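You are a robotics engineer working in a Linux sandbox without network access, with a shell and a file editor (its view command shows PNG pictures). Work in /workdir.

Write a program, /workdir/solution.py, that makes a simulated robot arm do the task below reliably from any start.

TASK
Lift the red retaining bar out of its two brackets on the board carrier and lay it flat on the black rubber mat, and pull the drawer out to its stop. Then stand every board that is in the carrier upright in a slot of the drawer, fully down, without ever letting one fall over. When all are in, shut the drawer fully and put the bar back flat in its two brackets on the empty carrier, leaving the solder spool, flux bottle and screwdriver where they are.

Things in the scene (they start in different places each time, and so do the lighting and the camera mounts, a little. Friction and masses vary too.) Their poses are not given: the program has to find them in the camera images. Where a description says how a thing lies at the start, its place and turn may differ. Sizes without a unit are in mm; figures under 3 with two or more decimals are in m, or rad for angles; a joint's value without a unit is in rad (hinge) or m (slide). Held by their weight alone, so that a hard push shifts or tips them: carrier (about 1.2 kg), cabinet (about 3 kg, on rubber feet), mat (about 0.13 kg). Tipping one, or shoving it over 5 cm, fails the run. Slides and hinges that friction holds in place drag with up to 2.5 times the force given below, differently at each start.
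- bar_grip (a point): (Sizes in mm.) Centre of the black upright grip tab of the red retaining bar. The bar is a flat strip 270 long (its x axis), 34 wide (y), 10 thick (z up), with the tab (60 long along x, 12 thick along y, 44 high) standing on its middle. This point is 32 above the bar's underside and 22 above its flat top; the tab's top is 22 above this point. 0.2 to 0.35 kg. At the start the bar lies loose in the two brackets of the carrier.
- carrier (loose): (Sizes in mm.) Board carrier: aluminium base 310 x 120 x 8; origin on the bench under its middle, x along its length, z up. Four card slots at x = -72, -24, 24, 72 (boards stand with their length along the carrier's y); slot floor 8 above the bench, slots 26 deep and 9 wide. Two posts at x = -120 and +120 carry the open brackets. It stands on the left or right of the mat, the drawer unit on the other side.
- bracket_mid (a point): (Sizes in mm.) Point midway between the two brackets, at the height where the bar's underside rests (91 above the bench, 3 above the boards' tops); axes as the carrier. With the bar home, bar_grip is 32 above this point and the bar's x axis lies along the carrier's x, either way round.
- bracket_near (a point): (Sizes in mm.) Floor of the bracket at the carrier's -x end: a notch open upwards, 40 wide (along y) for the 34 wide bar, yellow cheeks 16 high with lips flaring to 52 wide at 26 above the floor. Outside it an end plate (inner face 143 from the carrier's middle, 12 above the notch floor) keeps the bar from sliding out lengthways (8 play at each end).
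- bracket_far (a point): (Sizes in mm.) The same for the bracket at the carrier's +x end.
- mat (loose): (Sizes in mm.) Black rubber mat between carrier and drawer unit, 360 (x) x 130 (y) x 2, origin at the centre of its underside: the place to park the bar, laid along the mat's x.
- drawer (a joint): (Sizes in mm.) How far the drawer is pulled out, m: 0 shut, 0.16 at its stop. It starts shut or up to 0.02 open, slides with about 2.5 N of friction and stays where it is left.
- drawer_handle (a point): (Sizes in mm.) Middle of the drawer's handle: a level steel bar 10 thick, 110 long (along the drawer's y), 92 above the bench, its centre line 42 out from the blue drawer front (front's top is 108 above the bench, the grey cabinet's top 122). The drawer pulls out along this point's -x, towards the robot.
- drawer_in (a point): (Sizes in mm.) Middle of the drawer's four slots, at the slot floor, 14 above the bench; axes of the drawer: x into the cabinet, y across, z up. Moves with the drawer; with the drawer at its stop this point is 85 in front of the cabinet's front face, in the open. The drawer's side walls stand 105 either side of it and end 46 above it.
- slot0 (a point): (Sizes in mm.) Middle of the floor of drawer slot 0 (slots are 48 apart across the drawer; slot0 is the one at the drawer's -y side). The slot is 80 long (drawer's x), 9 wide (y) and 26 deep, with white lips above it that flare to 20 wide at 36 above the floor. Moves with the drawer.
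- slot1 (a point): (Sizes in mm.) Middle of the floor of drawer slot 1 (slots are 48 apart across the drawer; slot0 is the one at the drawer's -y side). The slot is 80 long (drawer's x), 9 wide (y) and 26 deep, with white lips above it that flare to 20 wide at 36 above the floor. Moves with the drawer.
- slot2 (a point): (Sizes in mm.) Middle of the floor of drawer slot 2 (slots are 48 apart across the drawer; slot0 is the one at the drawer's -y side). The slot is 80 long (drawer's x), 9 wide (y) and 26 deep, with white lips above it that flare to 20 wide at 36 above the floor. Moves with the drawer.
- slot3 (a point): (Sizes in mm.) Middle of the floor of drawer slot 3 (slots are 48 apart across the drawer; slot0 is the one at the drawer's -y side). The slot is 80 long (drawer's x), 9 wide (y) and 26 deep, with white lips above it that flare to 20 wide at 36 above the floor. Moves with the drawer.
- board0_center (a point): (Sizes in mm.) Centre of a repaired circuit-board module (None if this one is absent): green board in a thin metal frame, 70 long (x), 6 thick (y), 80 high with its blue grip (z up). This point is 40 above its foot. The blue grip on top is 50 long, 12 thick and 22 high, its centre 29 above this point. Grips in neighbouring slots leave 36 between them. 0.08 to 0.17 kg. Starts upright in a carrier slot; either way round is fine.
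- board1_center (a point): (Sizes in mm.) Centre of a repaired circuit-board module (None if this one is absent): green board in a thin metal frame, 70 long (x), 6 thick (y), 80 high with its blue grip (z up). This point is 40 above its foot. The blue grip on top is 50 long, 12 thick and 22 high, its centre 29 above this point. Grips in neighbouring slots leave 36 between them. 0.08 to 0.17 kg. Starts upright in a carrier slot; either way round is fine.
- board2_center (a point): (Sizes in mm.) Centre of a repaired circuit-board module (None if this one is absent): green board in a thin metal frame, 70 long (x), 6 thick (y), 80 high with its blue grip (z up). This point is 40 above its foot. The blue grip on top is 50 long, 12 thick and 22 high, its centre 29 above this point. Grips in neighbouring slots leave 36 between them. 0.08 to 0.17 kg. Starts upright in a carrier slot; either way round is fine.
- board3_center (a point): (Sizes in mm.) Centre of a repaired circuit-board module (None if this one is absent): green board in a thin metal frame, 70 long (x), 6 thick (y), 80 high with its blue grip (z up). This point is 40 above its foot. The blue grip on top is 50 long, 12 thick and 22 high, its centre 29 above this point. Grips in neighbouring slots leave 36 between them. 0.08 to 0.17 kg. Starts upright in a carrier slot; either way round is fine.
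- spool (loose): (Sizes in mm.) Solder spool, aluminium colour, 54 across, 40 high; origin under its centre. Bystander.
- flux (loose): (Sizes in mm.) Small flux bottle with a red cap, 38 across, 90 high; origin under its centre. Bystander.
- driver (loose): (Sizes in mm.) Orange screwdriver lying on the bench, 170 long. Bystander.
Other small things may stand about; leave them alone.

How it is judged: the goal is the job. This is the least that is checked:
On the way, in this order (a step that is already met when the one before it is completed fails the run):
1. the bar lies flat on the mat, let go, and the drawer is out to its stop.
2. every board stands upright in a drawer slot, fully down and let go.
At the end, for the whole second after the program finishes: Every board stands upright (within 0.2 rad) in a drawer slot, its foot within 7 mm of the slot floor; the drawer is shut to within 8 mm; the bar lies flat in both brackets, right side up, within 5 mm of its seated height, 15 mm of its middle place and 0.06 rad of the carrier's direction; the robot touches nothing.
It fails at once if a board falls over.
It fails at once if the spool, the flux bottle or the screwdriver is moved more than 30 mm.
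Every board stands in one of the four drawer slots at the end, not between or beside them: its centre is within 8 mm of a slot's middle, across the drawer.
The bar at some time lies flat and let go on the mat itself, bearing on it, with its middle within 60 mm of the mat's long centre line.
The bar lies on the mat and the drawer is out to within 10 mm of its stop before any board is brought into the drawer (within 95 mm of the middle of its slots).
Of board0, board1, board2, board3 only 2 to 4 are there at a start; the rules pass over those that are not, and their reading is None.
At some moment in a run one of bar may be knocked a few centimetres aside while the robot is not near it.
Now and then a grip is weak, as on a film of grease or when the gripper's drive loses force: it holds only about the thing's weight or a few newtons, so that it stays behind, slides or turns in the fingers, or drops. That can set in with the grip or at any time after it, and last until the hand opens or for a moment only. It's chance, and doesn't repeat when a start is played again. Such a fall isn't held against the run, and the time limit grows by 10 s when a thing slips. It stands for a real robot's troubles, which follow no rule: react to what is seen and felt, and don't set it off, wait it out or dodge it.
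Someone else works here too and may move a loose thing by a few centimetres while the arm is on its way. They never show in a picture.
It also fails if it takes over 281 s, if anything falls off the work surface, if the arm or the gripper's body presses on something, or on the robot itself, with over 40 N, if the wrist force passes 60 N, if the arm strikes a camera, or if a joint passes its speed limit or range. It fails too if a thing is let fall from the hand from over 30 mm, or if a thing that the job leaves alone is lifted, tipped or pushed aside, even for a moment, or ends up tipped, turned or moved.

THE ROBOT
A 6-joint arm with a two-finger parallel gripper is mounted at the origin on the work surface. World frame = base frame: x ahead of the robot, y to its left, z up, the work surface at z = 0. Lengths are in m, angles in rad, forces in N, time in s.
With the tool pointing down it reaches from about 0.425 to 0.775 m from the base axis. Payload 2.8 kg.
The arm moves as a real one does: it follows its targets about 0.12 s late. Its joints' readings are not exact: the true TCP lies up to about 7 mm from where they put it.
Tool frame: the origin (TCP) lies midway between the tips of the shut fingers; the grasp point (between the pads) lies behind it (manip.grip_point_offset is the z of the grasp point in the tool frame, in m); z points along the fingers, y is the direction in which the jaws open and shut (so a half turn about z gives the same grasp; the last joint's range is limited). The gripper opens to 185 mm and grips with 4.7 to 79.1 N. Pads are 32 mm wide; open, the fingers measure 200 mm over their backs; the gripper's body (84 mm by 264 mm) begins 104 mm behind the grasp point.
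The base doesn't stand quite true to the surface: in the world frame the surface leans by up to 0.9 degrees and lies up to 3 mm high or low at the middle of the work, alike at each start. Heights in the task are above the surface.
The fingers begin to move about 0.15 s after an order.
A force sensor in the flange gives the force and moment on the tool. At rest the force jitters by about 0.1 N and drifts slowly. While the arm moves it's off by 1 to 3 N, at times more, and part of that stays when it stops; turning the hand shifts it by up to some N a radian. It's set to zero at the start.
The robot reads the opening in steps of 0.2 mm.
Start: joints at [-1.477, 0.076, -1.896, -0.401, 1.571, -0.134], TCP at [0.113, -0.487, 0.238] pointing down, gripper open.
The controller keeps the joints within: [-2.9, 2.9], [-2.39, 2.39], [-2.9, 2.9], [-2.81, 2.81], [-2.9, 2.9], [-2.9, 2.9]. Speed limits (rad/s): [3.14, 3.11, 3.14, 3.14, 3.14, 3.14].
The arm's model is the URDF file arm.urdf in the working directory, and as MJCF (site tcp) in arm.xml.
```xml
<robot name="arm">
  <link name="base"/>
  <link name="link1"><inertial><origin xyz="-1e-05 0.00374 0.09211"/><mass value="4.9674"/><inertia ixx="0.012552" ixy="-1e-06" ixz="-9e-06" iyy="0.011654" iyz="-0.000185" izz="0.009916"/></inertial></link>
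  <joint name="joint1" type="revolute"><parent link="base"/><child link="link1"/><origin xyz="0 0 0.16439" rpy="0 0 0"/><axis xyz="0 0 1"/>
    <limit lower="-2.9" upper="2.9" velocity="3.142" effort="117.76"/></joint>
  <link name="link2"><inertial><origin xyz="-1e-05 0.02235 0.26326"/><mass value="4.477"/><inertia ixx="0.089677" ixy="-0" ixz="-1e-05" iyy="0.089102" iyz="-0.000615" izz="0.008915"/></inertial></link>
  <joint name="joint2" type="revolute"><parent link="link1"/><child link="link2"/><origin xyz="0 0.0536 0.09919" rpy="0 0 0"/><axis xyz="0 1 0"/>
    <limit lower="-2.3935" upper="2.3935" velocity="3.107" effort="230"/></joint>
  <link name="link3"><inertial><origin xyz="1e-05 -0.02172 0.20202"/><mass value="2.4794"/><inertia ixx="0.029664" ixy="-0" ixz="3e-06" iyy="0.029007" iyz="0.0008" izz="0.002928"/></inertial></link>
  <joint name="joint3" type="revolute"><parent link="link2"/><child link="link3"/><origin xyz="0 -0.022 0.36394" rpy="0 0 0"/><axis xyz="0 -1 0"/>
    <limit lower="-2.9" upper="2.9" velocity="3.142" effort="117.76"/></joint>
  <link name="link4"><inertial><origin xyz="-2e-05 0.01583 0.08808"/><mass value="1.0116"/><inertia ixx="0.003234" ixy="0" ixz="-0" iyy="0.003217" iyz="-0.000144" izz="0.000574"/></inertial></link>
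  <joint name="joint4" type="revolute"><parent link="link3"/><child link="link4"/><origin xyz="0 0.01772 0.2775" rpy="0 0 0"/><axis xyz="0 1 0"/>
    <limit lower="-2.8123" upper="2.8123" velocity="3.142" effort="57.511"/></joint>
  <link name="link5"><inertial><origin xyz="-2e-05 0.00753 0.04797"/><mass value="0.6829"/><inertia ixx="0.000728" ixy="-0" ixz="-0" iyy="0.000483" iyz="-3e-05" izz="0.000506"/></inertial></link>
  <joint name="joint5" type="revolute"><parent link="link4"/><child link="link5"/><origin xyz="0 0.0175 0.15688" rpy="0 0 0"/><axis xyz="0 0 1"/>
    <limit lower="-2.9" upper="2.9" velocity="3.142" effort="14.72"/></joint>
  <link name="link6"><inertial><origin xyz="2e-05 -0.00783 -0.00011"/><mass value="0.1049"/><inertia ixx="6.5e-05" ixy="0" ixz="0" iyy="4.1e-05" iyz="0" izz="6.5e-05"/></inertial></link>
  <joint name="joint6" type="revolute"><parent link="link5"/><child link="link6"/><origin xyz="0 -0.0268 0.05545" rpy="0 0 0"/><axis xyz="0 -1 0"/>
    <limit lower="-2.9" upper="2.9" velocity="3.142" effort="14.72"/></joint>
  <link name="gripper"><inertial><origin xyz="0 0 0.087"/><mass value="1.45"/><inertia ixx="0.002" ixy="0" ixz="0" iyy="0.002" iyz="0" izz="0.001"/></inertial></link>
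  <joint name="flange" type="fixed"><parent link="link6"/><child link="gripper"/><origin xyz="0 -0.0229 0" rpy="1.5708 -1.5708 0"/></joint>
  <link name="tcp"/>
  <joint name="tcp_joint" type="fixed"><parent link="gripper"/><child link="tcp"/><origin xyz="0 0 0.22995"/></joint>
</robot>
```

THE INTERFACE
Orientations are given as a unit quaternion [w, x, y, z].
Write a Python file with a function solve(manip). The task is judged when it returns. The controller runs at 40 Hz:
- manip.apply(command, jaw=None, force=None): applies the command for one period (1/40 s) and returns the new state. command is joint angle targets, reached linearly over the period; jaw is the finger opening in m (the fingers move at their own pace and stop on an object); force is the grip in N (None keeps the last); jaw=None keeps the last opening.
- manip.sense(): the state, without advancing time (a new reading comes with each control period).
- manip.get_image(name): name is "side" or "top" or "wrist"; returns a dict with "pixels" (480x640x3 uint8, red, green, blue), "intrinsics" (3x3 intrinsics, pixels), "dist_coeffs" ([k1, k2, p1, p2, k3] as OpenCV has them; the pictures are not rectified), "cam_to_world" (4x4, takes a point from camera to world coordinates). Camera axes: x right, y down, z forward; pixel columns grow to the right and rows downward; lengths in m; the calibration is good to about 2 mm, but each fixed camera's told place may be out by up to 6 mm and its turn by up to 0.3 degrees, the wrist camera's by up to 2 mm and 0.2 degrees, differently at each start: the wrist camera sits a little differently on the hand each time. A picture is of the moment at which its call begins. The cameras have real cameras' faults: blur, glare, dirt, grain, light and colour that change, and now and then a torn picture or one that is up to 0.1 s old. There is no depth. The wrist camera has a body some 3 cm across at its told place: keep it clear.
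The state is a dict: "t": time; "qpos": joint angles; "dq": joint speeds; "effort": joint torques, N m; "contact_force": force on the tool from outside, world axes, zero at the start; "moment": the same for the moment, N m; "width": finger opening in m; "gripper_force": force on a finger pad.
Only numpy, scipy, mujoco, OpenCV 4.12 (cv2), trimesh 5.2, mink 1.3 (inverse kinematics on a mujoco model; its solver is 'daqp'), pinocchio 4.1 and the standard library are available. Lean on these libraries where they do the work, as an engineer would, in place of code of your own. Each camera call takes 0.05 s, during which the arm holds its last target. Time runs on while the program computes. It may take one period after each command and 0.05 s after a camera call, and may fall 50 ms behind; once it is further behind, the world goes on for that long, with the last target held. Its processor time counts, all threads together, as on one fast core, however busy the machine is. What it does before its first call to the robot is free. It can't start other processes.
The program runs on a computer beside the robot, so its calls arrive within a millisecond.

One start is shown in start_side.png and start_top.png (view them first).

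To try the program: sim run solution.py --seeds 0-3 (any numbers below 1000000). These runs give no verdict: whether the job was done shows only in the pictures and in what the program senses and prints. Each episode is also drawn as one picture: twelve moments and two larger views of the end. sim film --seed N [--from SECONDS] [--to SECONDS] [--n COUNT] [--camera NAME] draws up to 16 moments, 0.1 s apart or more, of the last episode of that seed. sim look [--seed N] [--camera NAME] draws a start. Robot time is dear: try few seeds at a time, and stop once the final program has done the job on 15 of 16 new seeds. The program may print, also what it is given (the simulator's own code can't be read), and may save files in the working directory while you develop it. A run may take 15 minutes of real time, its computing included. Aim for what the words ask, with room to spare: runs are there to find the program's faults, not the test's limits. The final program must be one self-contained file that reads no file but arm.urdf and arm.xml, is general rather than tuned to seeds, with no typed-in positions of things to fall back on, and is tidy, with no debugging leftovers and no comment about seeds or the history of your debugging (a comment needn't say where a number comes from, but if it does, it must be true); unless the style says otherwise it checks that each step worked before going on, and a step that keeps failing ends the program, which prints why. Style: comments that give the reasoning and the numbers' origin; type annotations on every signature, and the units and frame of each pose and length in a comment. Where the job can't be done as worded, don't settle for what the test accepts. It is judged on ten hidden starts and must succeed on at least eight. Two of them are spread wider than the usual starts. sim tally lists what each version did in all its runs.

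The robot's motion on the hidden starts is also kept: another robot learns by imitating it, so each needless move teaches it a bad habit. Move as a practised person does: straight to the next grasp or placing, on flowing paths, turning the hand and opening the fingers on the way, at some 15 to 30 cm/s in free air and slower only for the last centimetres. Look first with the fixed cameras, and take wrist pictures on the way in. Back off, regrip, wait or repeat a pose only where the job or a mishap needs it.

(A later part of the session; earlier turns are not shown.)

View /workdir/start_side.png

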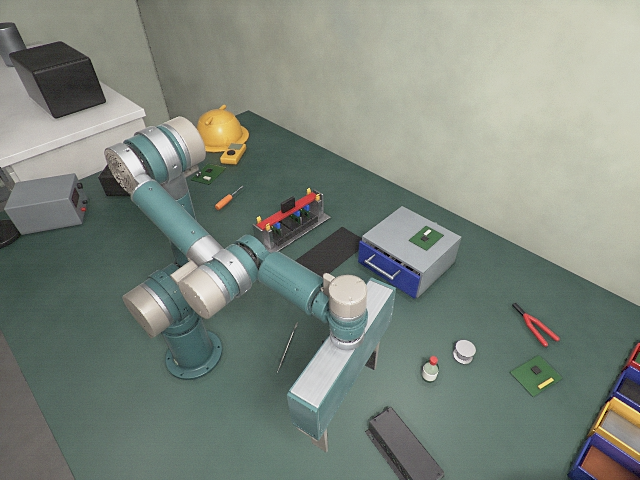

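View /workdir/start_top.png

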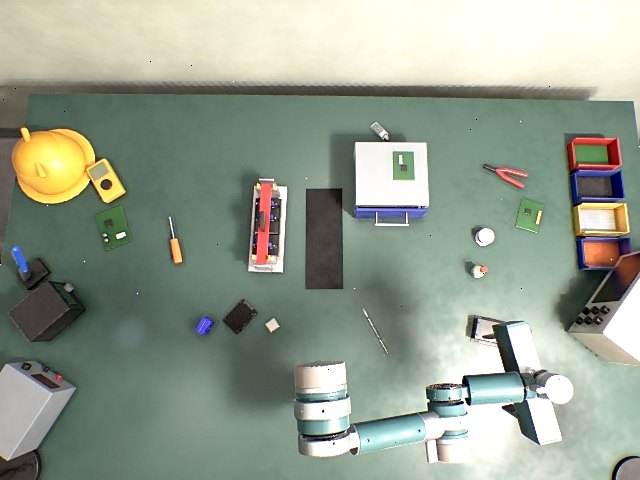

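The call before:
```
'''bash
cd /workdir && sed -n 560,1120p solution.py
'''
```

```text
        for _ in range(round(1.2 / PERIOD)):
            self.step()
            widths.append(self.state["width"])
            if widths[0] < thickness + 0.006 and len(widths) == 3 and np.ptp(widths) < 0.0005:
                break
        if abs(widths[-1] - thickness) > 0.002:
            self.open()
            raise Mishap(f"the fingers shut to {widths[-1] / MM:.0f} mm instead of {thickness / MM:.0f} mm")
        self.holding = thickness

    def open(self) -> None:
        """Open the fingers and wait until they are well clear of what they held."""
        self.holding, self.jaw = None, OPEN
        for _ in range(round(1.0 / PERIOD)):
            self.step()
            if abs(self.state["width"] - OPEN) < 0.010:
                break


# --------------------------------------------------------------------------------------------------------- job
BAR_HOLD = 0.028  # m, TCP above the bar's underside: on the mat, the gripper's body is then 23 mm above the cabinet
BOARD_HOLD = 0.062  # m, TCP above a board's foot: the pads cover 18 of the grip's 22 mm
HANDLE_HOLD = 0.014  # m, TCP below the handle's centre line
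# N. Many times the weights and the drawer's drag, yet a thing that is jammed slides before the wrist bears 60 N.
BAR_FORCE, BOARD_FORCE, HANDLE_FORCE = 25.0, 20.0, 15.0
CLEAR = 0.135  # m, world z above cabinet (0.122) and brackets (0.117) for all that travels sideways
OVERVIEW = 0.27  # m, world z from which the wrist camera takes in a whole bar, or the handle and the cabinet
MARGIN = 0.012  # m above a thing down to which the hand may come before the thing's place is confirmed
LOOK_RUN = 0.08  # m of straight descent, enough for two wrist pictures without stopping
BLUE_ENOUGH = 20.0  # in the pictures, empty slots gave under 10 and grips over 30
TRIES = 5


class Job:
    """What is known of the scene, and the steps of the task."""

    def __init__(self, manip: Any, model: mujoco.MjModel) -> None:
        self.arm = Arm(manip, model)
        self.home = self.arm.stance()  # from here the arm hides nothing from the top camera
        # World poses; until the first survey only their heights mean anything.
        self.bar, self.carrier, self.mat, self.drawer = pose((0, 0, BAR_SEAT)), np.eye(4), np.eye(4), np.eye(4)
        self.opening = 0.01  # m, the drawer's; it starts within 0.01 of this
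        self.drags: deque[float] = deque(maxlen=20)  # N, the drawer's drag as last felt
        self.bar_seated = True
        self.waiting: set[int] = set()  # carrier slots with a board
        self.stored: set[int] = set()  # drawer slots with a board
        self.source = self.target = 0  # carrier slot and drawer slot of the board that is being moved
        self.board = np.eye(4)  # its world pose in the carrier
        self.held: tuple[Shape, Array] | None = None  # what is in the hand, and its pose in the hand frame
        self.droop = 0.0  # m by which one end of a bar that was picked up aslant hangs low
        self.unchecked = False  # a thing has left the hand and has not yet been found to be in order
        self.heights: dict[str, list[float]] = {"carrier": [], "drawer": []}  # m, world z as the wrist camera saw it
        self.skews: list[float] = []  # m along the jaws by which the wrist camera misplaced each board in the hand

    # ---- places
    def side(self) -> float:
        """1 if the carrier stands to the left of the drawer, else -1."""
        return float(np.sign(self.carrier[1, 3] - self.drawer[1, 3]))

    def on_bench(self, place: Array) -> Array:
        """A world pose with the bench's sideways lean, known once the wrist camera has seen carrier and drawer."""
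        apart = (self.drawer - self.carrier)[:3, 3]
        lean = np.clip(apart[2] / apart[1], -0.02, 0.02) if all(self.heights.values()) else 0.0
        result = levelled(place)
        result[:3, :3] = cv2.Rodrigues(np.array([lean, 0.0, 0.0]))[0] @ result[:3, :3]
        return result

    def carrier_slot(self, slot: int) -> Array:
        """World pose of a board in a carrier slot. Facing away from the drawer spares the last joint most turning."""
        return self.carrier @ pose((SLOTS[slot] * MM, 0, CARRIER_FLOOR), self.side() * np.pi / 2)

    def drawer_slot(self, slot: int) -> Array:
        """World pose of a board in a drawer slot."""
        return self.drawer @ pose((0, SLOTS[slot] * MM, DRAWER_FLOOR))

    def seat(self) -> Array:
        """World pose of the bar in its brackets."""
        return self.carrier @ pose((0, 0, BAR_SEAT))

    def parking(self) -> Array:
        """World pose of the bar in the middle of the mat."""
        return self.mat @ pose((0, 0, MAT_TOP))

    def bar_in_brackets(self) -> bool:
        """Whether the bar, as last seen, is within the brackets' play (8 mm along, 3 mm across) and a little more."""
        return bool(np.all(np.abs(stance_of(relative(self.seat(), self.bar))) < (0.0095, 0.005, 0.005, 0.04)))

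    @staticmethod
    def lies_on(mat: Array, bar: Array) -> bool:
        """Whether a bar lies flat on a mat (world poses), overhanging by 10 mm at the most."""
        place = relative(mat, bar)
        ends = transform(place, [(x, y, 0) for x in (-0.135, 0.135) for y in (-0.017, 0.017)])
        return bool(np.all(np.abs(ends) < (0.190, 0.075, 0.015)) and abs(place[1, 3]) < 0.05)

    # ---- the top camera
    def survey(self) -> None:
        """Find everything, searching the whole part of the bench that the arm can work on."""
        def anywhere(shape: Shape, last: Array) -> Fit:
            start = search(picture, shape, pose((0.62, 0, last[2, 3])), (0.3, 0.54), 0.6, 0.005)
            return refine(picture, shape, start, FROM_AFAR, (4, 3, 2))

        for _ in range(TRIES):
            picture = Picture(self.arm.shoot("top"))
            bar = Fit(self.bar, 1.0) if self.held and self.held[0] is BAR else anywhere(BAR, self.bar)
            fits = {"bar": bar, "mat": anywhere(MAT, self.mat),
                    "drawer": anywhere(drawer_shape(self.opening), self.drawer)}
            if self.bar_seated:
                picture.screens.append((BAR, bar.pose))
                fits["carrier"] = refine(picture, CARRIER, bar.pose @ pose((0, 0, -BAR_SEAT)), FROM_AFAR, (4, 3, 2))
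            else:
                fits["carrier"] = anywhere(CARRIER, self.carrier)
            missing = [name for name, fit in fits.items() if fit.support < SURE]
            if not missing:
                self.bar, self.mat, self.drawer, self.carrier = (fit.pose for fit in fits.values())
                self.opening = float(np.clip(self.opening + fits["drawer"].slide, 0, DRAWER_STOP))
                return
        raise Mishap(f"the top camera does not show the {' or the '.join(missing)}")

    def glance_at_bar(self) -> bool:
        """See whether the parked bar has been knocked aside, and update it; returns False if it has left the mat."""
        def nearby(shape: Shape, last: Array) -> Fit:
            start = search(picture, shape, levelled(last), (0.11, 0.11), 0.5, 0.005)
            return refine(picture, shape, start, FROM_AFAR, (4, 2))

        picture = Picture(self.arm.shoot("top"))
        bar = nearby(BAR, self.bar)
        if bar.support < SURE:  # the arm may be in the way; the wrist camera will still find it
            return True
        off = stance_of(relative(self.bar, bar.pose))
        if np.hypot(*off[:2]) > 0.018 or abs(off[3]) > 0.05:  # more than the two cameras' calibrations differ
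            self.bar = self.bar @ pose((*off[:2], 0), off[3])
        mat = nearby(MAT, self.mat)  # from the same picture, so that the camera's error cancels
        return self.lies_on(mat.pose if mat.support >= SURE else self.mat, bar.pose)

    # ---- the wrist camera; each see_ method updates what is known and returns whether the picture was good for it
    def skew(self) -> float:
        """The camera's error along the jaws (m, hand frame). It shows on a gripped board, which the jaws centre."""
        return float(np.median(self.skews)) if self.skews else 0.0

    def wrist_picture(self) -> Picture:
        """A wrist picture with the fingers as screens, corrected for the camera's skew."""
        shot = dict(self.arm.shoot("wrist"))
        hand = self.arm.hand()
        shot["cam_to_world"] = pose(-self.skew() * hand[:3, 1]) @ shot["cam_to_world"]
        return Picture(shot, [(finger_shape(self.arm.state["width"]), hand)], WRIST_ROWS)

    def shown(self, good: Callable[[Picture], bool]) -> bool:
        """Whether a wrist picture passes a test; as one picture may be bad, up to three are taken."""
        for _ in range(3):
            if good(self.wrist_picture()):
                return True
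            self.arm.wait(0.1)
        return False

    def steadied(self, name: str, place: Array) -> Array:
        """A thing's world pose at the median of its last heights: on the way down, a stale picture errs in height."""
        self.heights[name].append(place[2, 3])
        return pose((0, 0, np.median(self.heights[name][-3:]) - place[2, 3])) @ place

    def see_carrier(self, picture: Picture) -> bool:
        """The carrier's pose."""
        screens = picture.screens
        picture.screens = screens + [(BOARD, self.carrier_slot(slot)) for slot in self.waiting]
        fit = track(picture, CARRIER, self.on_bench(self.carrier), LOOSE)
        picture.screens = screens
        if fit.support >= SURE:
            self.carrier = self.steadied("carrier", fit.pose)
        return fit.support >= SURE

    def count_boards(self, picture: Picture) -> None:
        """Note, for each carrier slot in view, whether a blue grip stands in it."""
        for slot in range(len(SLOTS)):
            blue = blueness(picture, self.carrier_slot(slot))
            if blue is not None:
                (self.waiting.add if blue > BLUE_ENOUGH else self.waiting.discard)(slot)

    def see_bar(self, picture: Picture) -> bool:
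        """The bar's pose. Its narrow outline says little about height, which is kept as that of what it lies on."""
        if self.bar_seated:
            if not self.see_carrier(picture):
                return False
            self.bar = self.seat()
            fit = refine(picture, BAR, self.bar, AT_KNOWN_HEIGHT, (14, 7, 3))
        else:
            fit = track(picture, BAR, self.bar, AT_KNOWN_HEIGHT, turn=0.5)
        if fit.support < SURE:
            return False
        off = stance_of(relative(self.bar, fit.pose))
        self.bar = self.bar @ pose((*off[:2], 0), off[3])
        if self.bar_seated:
            picture.screens.append((BAR, self.bar))
            self.count_boards(picture)
        return True

    def see_fallen_bar(self, picture: Picture) -> bool:
        """The pose of a bar somewhere below the hand: on the bench, leaning on something or in its brackets."""
        here = self.arm.stance()
        guesses = [pose((*here[:2], self.carrier[2, 3] + height), here[3]) for height in (0, BAR_SEAT / 2, BAR_SEAT)]
        fit = max((track(picture, BAR, guess, TUMBLED, turn=0.8) for guess in guesses), key=Fit.merit)
        if fit.support >= SURE:
            self.bar = fit.pose
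        return fit.support >= SURE

    def see_mat(self, picture: Picture) -> bool:
        """The mat's centre line. The held bar leaves only its sides in view, so its height is taken as the carrier's."""
        fit = track(picture, MAT, levelled(self.mat), LOOSE)
        if fit.support >= SURE:
            centre = transform(fit.pose, (relative(fit.pose, self.mat)[0, 3], 0, 0))
            self.mat = pose((*centre[:2], self.carrier[2, 3]), yaw_of(fit.pose))
        return fit.support >= SURE

    def see_drawer(self, picture: Picture) -> bool:
        """The drawer's pose, but not its opening: in dim light the cabinet's front edge is easily mistaken."""
        picture.screens += [(BOARD, self.drawer_slot(slot)) for slot in self.stored]
        fit = track(picture, drawer_shape(self.opening), self.on_bench(self.drawer), LOOSE)
        if fit.support >= SURE:
            self.drawer = self.steadied("drawer", fit.pose)
        return fit.support >= SURE

    def see_next_board(self, picture: Picture) -> bool:
        """The pose of the next board. Across its slot the fingers centre it; along it, it has 5 mm of play."""
        if not self.see_carrier(picture):
            return False
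        self.count_boards(picture)
        if not self.waiting:
            return False
        self.source = min(self.waiting)
        slot = self.carrier_slot(self.source)
        fit = refine(picture, BOARD, slot, ALONG_SLOT, (12, 6, 3))
        self.board = slot @ pose((np.clip(relative(slot, fit.pose)[0, 3], -0.006, 0.006), 0, 0))
        return fit.support >= SURE

    def see_board_stored(self, picture: Picture) -> bool:
        """Whether a board stands in the target slot; leaning on the slot's wall takes its grip up to 8 mm aside."""
        place = self.drawer_slot(self.target)
        fit = refine(picture, BOARD, place, ALONG_SLOT, (16, 7, 3))
        return fit.support >= SURE and bool(np.all(np.abs(relative(place, fit.pose)[:2, 3]) < 0.010))

    def in_hand(self) -> Fit:
        """The held thing's pose in the hand frame, from a new wrist picture."""
        picture, hand = self.wrist_picture(), self.arm.hand()
        shape, place = self.held
        fit = refine(picture, shape, hand @ place, IN_JAWS, (12, 6, 3))
        return replace(fit, pose=relative(hand, fit.pose))

    # ---- basic moves
    def hang(self) -> float:
        """How far (m) the held thing reaches below the TCP."""
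        return self.droop - self.held[1][2, 3] if self.held else 0.0

    def rise(self, height: float) -> None:
        """Add a move straight up to a world z (m) to the route, unless it ends above that."""
        end = self.arm.bound_for()
        if end[2] < height:
            self.arm.go(at_height(end, height), LIFT_SPEED)

    def move_over(self, stance: Array) -> None:
        """Swing to a stance that is clear of everything; returns while the hand is still moving."""
        self.rise(CLEAR + self.hang())
        self.arm.swing(stance)
        self.arm.run(lambda: not self.arm.route)

    def stand_back(self) -> None:
        """Take the arm out of the top camera's view and find everything anew."""
        self.move_over(self.home)
        self.arm.run(lambda: False)
        self.survey()

    def approach(self, aim: Callable[[], Array], see: Callable[[Picture], bool], gate: float, name: str) -> Array:
        """Come down towards the gate (m above the stance that `aim` gives) until two wrist pictures agree on it.

        A torn or stale picture then cannot mislead. Returns that stance, with the hand still on its way.
        """
        arm, goal, previous = self.arm, aim(), None
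        if np.all(np.abs(goal - arm.bound_for())[[0, 1, 3]] < (0.012, 0.012, 0.1)):  # a second try, from where it is
            self.rise(goal[2] + gate)
        else:
            self.move_over(at_height(goal, max(goal[2] + gate + LOOK_RUN, CLEAR + self.hang())))
        arm.go(goal + (0, 0, gate, 0), LOOK_SPEED)
        arm.wait(0.25)  # the swing's sideways speed dies away
        for _ in range(14):
            picture = self.wrist_picture()
            if self.held:
                picture.screens.append((self.held[0], arm.hand() @ self.held[1]))
            seen = see(picture)
            arm.route.clear()  # so that the hand goes no lower on a bad picture
            if seen:
                goal, lead = aim(), arm.bound_for()
                if np.linalg.norm(goal[:2] - lead[:2]) > 0.015:  # it has been moved: cross over before going down
                    arm.go(at_height(goal, max(lead[2], goal[2] + gate)), LIFT_SPEED)
                arm.go(goal + (0, 0, gate, 0), LOOK_SPEED)
                if (previous is not None and np.all(np.abs(goal - previous) < (0.002, 0.002, 0.003, 0.015))
                        and np.linalg.norm(goal[:2] - arm.stance()[:2]) < 0.015):
                    return goal
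                previous = goal
            arm.wait(0.1)
        raise Unseen(f"the wrist camera does not show the {name} clearly")

    def grasp(self, goal: Array, thickness: float, force: float) -> None:
        """Lower the open hand to a stance and grip a thing of a thickness (m) with a force (N)."""
        self.arm.go(goal, NEAR_SPEED)
        if self.arm.feel(lambda: self.arm.jump()[2] > 7):
            raise Mishap("a finger came down on something")
        self.arm.close(thickness, force)

    def lift(self) -> bool:
        """Start lifting the gripped thing; returns whether the grip holds, while setting it back is still easy."""
        arm, start = self.arm, self.arm.stance()
        gripped = self.in_hand()
        # Slowly while it is between guides: speeding up, the arm strays enough to drag the carrier along.
        arm.go(start + (0, 0, SLOT_DEPTH + 0.004, 0), NEAR_SPEED)
        self.rise(max(CLEAR + self.hang(), start[2] + 0.05))
        arm.run(lambda: arm.weak() or arm.stance()[2] > start[2] + 0.008)
        if arm.weak():
            return False
        lifted = self.in_hand()
        if min(gripped.support, lifted.support) >= SURE and gripped.pose[2, 3] - lifted.pose[2, 3] > 0.006:
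            return False
        if self.held[0] is BOARD and gripped.support >= SURE:
            self.skews.append(self.skew() + gripped.pose[1, 3])
        return True

    def take(self, goal: Array, shape: Shape, place: Array, force: float) -> None:
        """Grip a thing at a world pose, from a stance and with a force (N), and lift it. A poor grip is renewed."""
        arm = self.arm
        for _ in range(2):
            self.grasp(goal, TAB_WIDTH, force)
            inside = relative(arm.hand(), place)
            self.held = (shape, pose(inside[:3, 3] * (1, 0, 1)))  # the jaws centre and align it
            self.droop = 0.135 * abs(inside[2, 0]) if shape is BAR else 0.0
            try:
                if self.lift():
                    return
                print(f"At {arm.state['t']:.1f} s the grip is weak; gripping anew.")
                arm.halt()
                arm.go(goal, SLOT_SPEED)
                arm.feel(lambda: arm.jump()[2] > 4)
            except Slipped:
                self.let_go()  # it has hardly risen and is back in its place, which only needs a new look
                raise
            self.let_go()
        raise Mishap("the grip stays weak")

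    def lower(self, goal: Array, doubt: float) -> float:
        """Lower the held thing until it bears, expected at a stance within a doubt (m); returns the height left (m)."""
        arm = self.arm
        for _ in range(4):
            if arm.bound_for()[2] > goal[2] + doubt:
                arm.go(at_height(arm.bound_for(), goal[2] + doubt), SLOT_SPEED)
            arm.go(at_height(arm.bound_for(), goal[2] - 2 * doubt), TOUCH_SPEED)
            touched = arm.feel(lambda: arm.jump()[2] > 4, give=np.diag([1.0, 1.0, 0.0]))
            left, axes = arm.stance()[2] - goal[2], arm.hand()[:3, :3]
            if not touched or left < doubt + 0.002:
                break
            arm.wait(0.05)
            along, across, _ = arm.push() @ axes
            if abs(across) > 2:  # on a lip: step the way it pushes
                aside = (0, np.sign(across) * 0.0012, 0.001)
            elif left > SLOT_DEPTH - 0.005:  # on an end of the slot: the moment points to that end
                aside = (-np.sign(along) * 0.003, 0, 0.003)
            else:  # it has slid down in the fingers
                break
            arm.go(arm.bound_for() + np.r_[axes @ aside, 0], SLOT_SPEED)
            arm.run(lambda: False)
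        return left

    def let_go(self) -> None:
        """Open the hand."""
        self.held = None
        self.arm.open()

    # ---- the bar
    def pick_bar(self) -> None:
        """Take the bar by its tab, wherever it lies."""
        gate = 0.054 - BAR_HOLD + MARGIN  # the tab's top is 54 mm above the underside
        goal = self.approach(lambda: stance_of(self.bar @ pose((0, 0, BAR_HOLD))), self.see_bar, gate, "bar")
        self.take(goal, BAR, self.bar, BAR_FORCE)
        self.bar_seated = False

    def move_bar(self, place: Callable[[], Array], see: Callable[[Picture], bool], done: Callable[[], bool],
                 walls: float, doubt: float, name: str) -> None:
        """Move the bar to a world pose that `see` keeps up to date, until `done` says that it lies there.

        The place has walls of a height (m) round it, and its own height is known within a doubt (m).
        """
        arm = self.arm
        if self.unchecked:
            self.rise(OVERVIEW)
            arm.run(lambda: False)
            self.unchecked = False
            if not self.shown(self.see_fallen_bar):
                self.bar = pose((0, 0, self.mat[2, 3]))  # the top camera will look for it on the bench
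                raise Unseen("the bar is not below the hand")
            if done():
                return
        if not self.held:
            self.pick_bar()
        goal = self.approach(lambda: stance_of(place() @ np.linalg.inv(self.held[1])), see,
                             walls + MARGIN + self.droop, name)
        left = self.lower(goal, doubt)
        if left > doubt + 0.002:  # if it has turned in the fingers, one end is down first: pressing on lays it flat
            resting = arm.tare[2]
            arm.go(at_height(arm.bound_for(), goal[2]), TOUCH_SPEED)
            arm.feel(lambda: arm.force()[2] - resting > 16)
            left = arm.stance()[2] - goal[2]
        if left > 0.054 - BAR_HOLD:  # more than it can have slid in the fingers
            raise Mishap(f"the bar is caught {left / MM:.0f} mm above the {name}")
        self.bar = pose((0, 0, np.clip(left, -doubt, doubt) / 2)) @ place()  # sight and touch count alike
        self.unchecked = True
        self.let_go()
        self.rise(max(CLEAR, goal[2] + 0.09))
        arm.run(lambda: arm.stance()[2] > goal[2] + 0.03)  # from here the bar's far end is in view
        if not self.shown(lambda picture: self.see_bar(picture) and done()):
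            raise Mishap(f"the bar does not lie right on the {name}")
        self.unchecked = False

    def park_bar(self) -> None:
        """Lay the bar in the middle of the mat. Between carrier and mat the bench's lean makes up to 6 mm."""
        self.move_bar(self.parking, self.see_mat, lambda: self.lies_on(self.mat, self.bar), 0.0, 0.007, "mat")

    def return_bar(self) -> None:
        """Lay the bar in its brackets, whose lips end 27 mm above its seat."""
        self.move_bar(self.seat, self.see_carrier, self.bar_in_brackets, 0.027, 0.004, "brackets")

    # ---- the drawer
    def aim_at_handle(self) -> Array:
        """The stance for gripping the handle: turned as for the carrier's boards, if the last joint's range allows."""
        stance = stance_of(self.drawer @ pose(HANDLE)) - (0, 0, HANDLE_HOLD, 0)
        outermost = transform(self.drawer, (HANDLE[0] + self.opening - DRAWER_STOP, 0, 0))
        turn = self.side() * np.pi / 2
        # With the tool down, the last joint's angle is within 0.2 of the hand's bearing less its yaw.
        stance[3] += turn if abs(np.arctan2(outermost[1], outermost[0]) - stance[3] - turn) < 2.6 else -turn
        return stance

    def slide_drawer(self, opening: float) -> bool:
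        """Slide the gripped drawer to its end at an opening (m); returns whether the end was felt where it is due."""
        arm, start, stroke = self.arm, self.arm.stance(), abs(opening - self.opening)
        sense = 1.0 if opening > DRAWER_STOP / 2 else -1.0
        way = -sense * pose((0, 0, 0), yaw_of(self.drawer))[:, 0]  # world, as a change of stance
        doubt = 0.007 if sense > 0 else 0.004  # m; pushing starts from the felt stop, pulling from a picture

        def travelled() -> float:
            # Fingers whose drive has weakened are forced apart, and the drawer stays behind by half of that.
            return (arm.stance() - start) @ way - max(arm.state["width"] - HANDLE_WIDTH, 0) / 2

        def at_end() -> bool:
            # The cabinet was found to slide at 8 N, not much above the drawer's drag: the end is only a small step.
            drag, done = -arm.push() @ way[:3], travelled()
            if 0.005 < done < stroke - 0.015:
                self.drags.append(drag)
            return drag > (np.median(self.drags) + 1.5 if self.drags and done >= stroke - 0.015 else 14)

        arm.go(start + way * max(stroke - doubt, 0), 0.15)
        arm.go(start + way * (stroke + doubt), 0.02)
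        try:
            felt = arm.feel(at_end, give=np.eye(3) - np.outer(way[:3], way[:3]))
        finally:
            self.drawer = pose(way[:3] * travelled()) @ self.drawer
            self.opening = float(np.clip(self.opening + sense * travelled(), 0, DRAWER_STOP))
        return felt and abs(self.opening - opening) < doubt + 0.001

    def move_drawer(self, opening: float) -> None:
        """Bring the drawer to its end at an opening (m). If the end is not felt, the top camera decides."""
        gate = 0.108 - HANDLE[2] + HANDLE_HOLD + MARGIN  # the drawer front is the highest thing near the fingers
        self.grasp(self.approach(self.aim_at_handle, self.see_drawer, gate, "drawer"), HANDLE_WIDTH, HANDLE_FORCE)
        felt = self.slide_drawer(opening)
        self.let_go()
        if not felt:
            print("The drawer's end was not felt; looking at the gap.")
            self.stand_back()
            if abs(self.opening - opening) > 0.005:
                raise Mishap(f"the drawer is {abs(self.opening - opening) / MM:.0f} mm short of its end")
        self.opening = opening

    # ---- the boards
    def pick_board(self) -> None:
        """Lift the next board out of the carrier."""
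        self.board = self.carrier_slot(min(self.waiting, default=0))
        goal = self.approach(lambda: stance_of(self.board @ pose((0, 0, BOARD_HOLD))), self.see_next_board,
                             0.080 - BOARD_HOLD + MARGIN, "next board")
        self.take(goal, BOARD, self.board, BOARD_FORCE)

    def place_board(self) -> None:
        """Stand the held board in the target slot and let go of it."""
        def aim() -> Array:
            # The board stays upright while the slot leans with the bench: aim for the slot's middle depth.
            middle = levelled(self.drawer_slot(self.target) @ pose((0, 0, SLOT_DEPTH / 2)))
            return stance_of(middle @ pose((0, 0, -SLOT_DEPTH / 2)) @ np.linalg.inv(self.held[1]))

        # The lips end 37 mm above the slot's floor.
        left = self.lower(self.approach(aim, self.see_drawer, 0.037 + MARGIN, "drawer's slots"), 0.004)
        if left > SLOT_DEPTH - 0.005:  # any lower, the foot is in the slot, on its floor if the board has slid
            raise Mishap(f"the board is caught {left / MM:.0f} mm above the slot's floor")
        self.unchecked = True
        self.let_go()

    def find_dropped_board(self) -> bool:
        """After a drop, returns True if the board stands in the drawer and False if it is back in the carrier."""
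        def in_carrier(picture: Picture) -> bool:
            return self.see_carrier(picture) and (blueness(picture, self.carrier_slot(self.source)) or 0) > BLUE_ENOUGH

        self.rise(CLEAR + 0.03)
        self.arm.run(lambda: False)
        here = self.arm.stance()[:2]
        if np.linalg.norm(here - self.drawer_slot(self.target)[:2, 3]) < 0.06 and self.shown(self.see_board_stored):
            return True
        if np.linalg.norm(here - self.carrier_slot(self.source)[:2, 3]) < 0.06 and self.shown(in_carrier):
            return False
        raise Hopeless("a board has left the hand and stands in no slot")

    def store_board(self) -> None:
        """Move the next board to the free drawer slot nearest the carrier."""
        free = set(range(len(SLOTS))) - self.stored
        self.target = max(free) if self.side() > 0 else min(free)
        if not (self.unchecked and self.find_dropped_board()):
            self.unchecked = False
            if not self.held:
                self.pick_board()
            self.place_board()
            self.rise(CLEAR)
            if not self.shown(self.see_board_stored):
                raise Mishap("the board is not seen standing in its slot")
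        self.unchecked = False
        self.stored.add(self.target)
        self.waiting.discard(self.source)

    # ---- the whole
    def attempt(self, name: str, step: Callable[[], None]) -> None:
        """Do a step, trying again after a mishap."""
        mishap = None
        for _ in range(TRIES):
            try:
                if mishap and self.arm.holding is None:
                    self.unchecked |= self.held is not None  # it has dropped from the hand
                    self.let_go()
                if isinstance(mishap, Unseen):
                    self.stand_back()
                return step()
            except Mishap as error:
                mishap = error
                print(f"At {self.arm.state['t']:.1f} s, trying to {name}: {mishap}.")
        raise Hopeless(f"could not {name} in {TRIES} tries; at the last, {mishap}")

    def run(self) -> None:
        """Do the whole task."""
        self.attempt("find the things", self.survey)
        self.attempt("park the bar", self.park_bar)
        self.attempt("open the drawer", lambda: self.move_drawer(DRAWER_STOP))
        if not self.glance_at_bar():
            print("The bar has been knocked off the mat.")
            self.attempt("park the bar again", self.park_bar)
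        while self.waiting or not self.stored:
            self.attempt("store a board", self.store_board)
        self.attempt("shut the drawer", lambda: self.move_drawer(0.0))
        self.glance_at_bar()
        self.attempt("put the bar back", self.return_bar)
        self.arm.run(lambda: False)


def solve(manip: Any) -> None:
    """Do the task with the given robot; print why if it has to be given up."""
```

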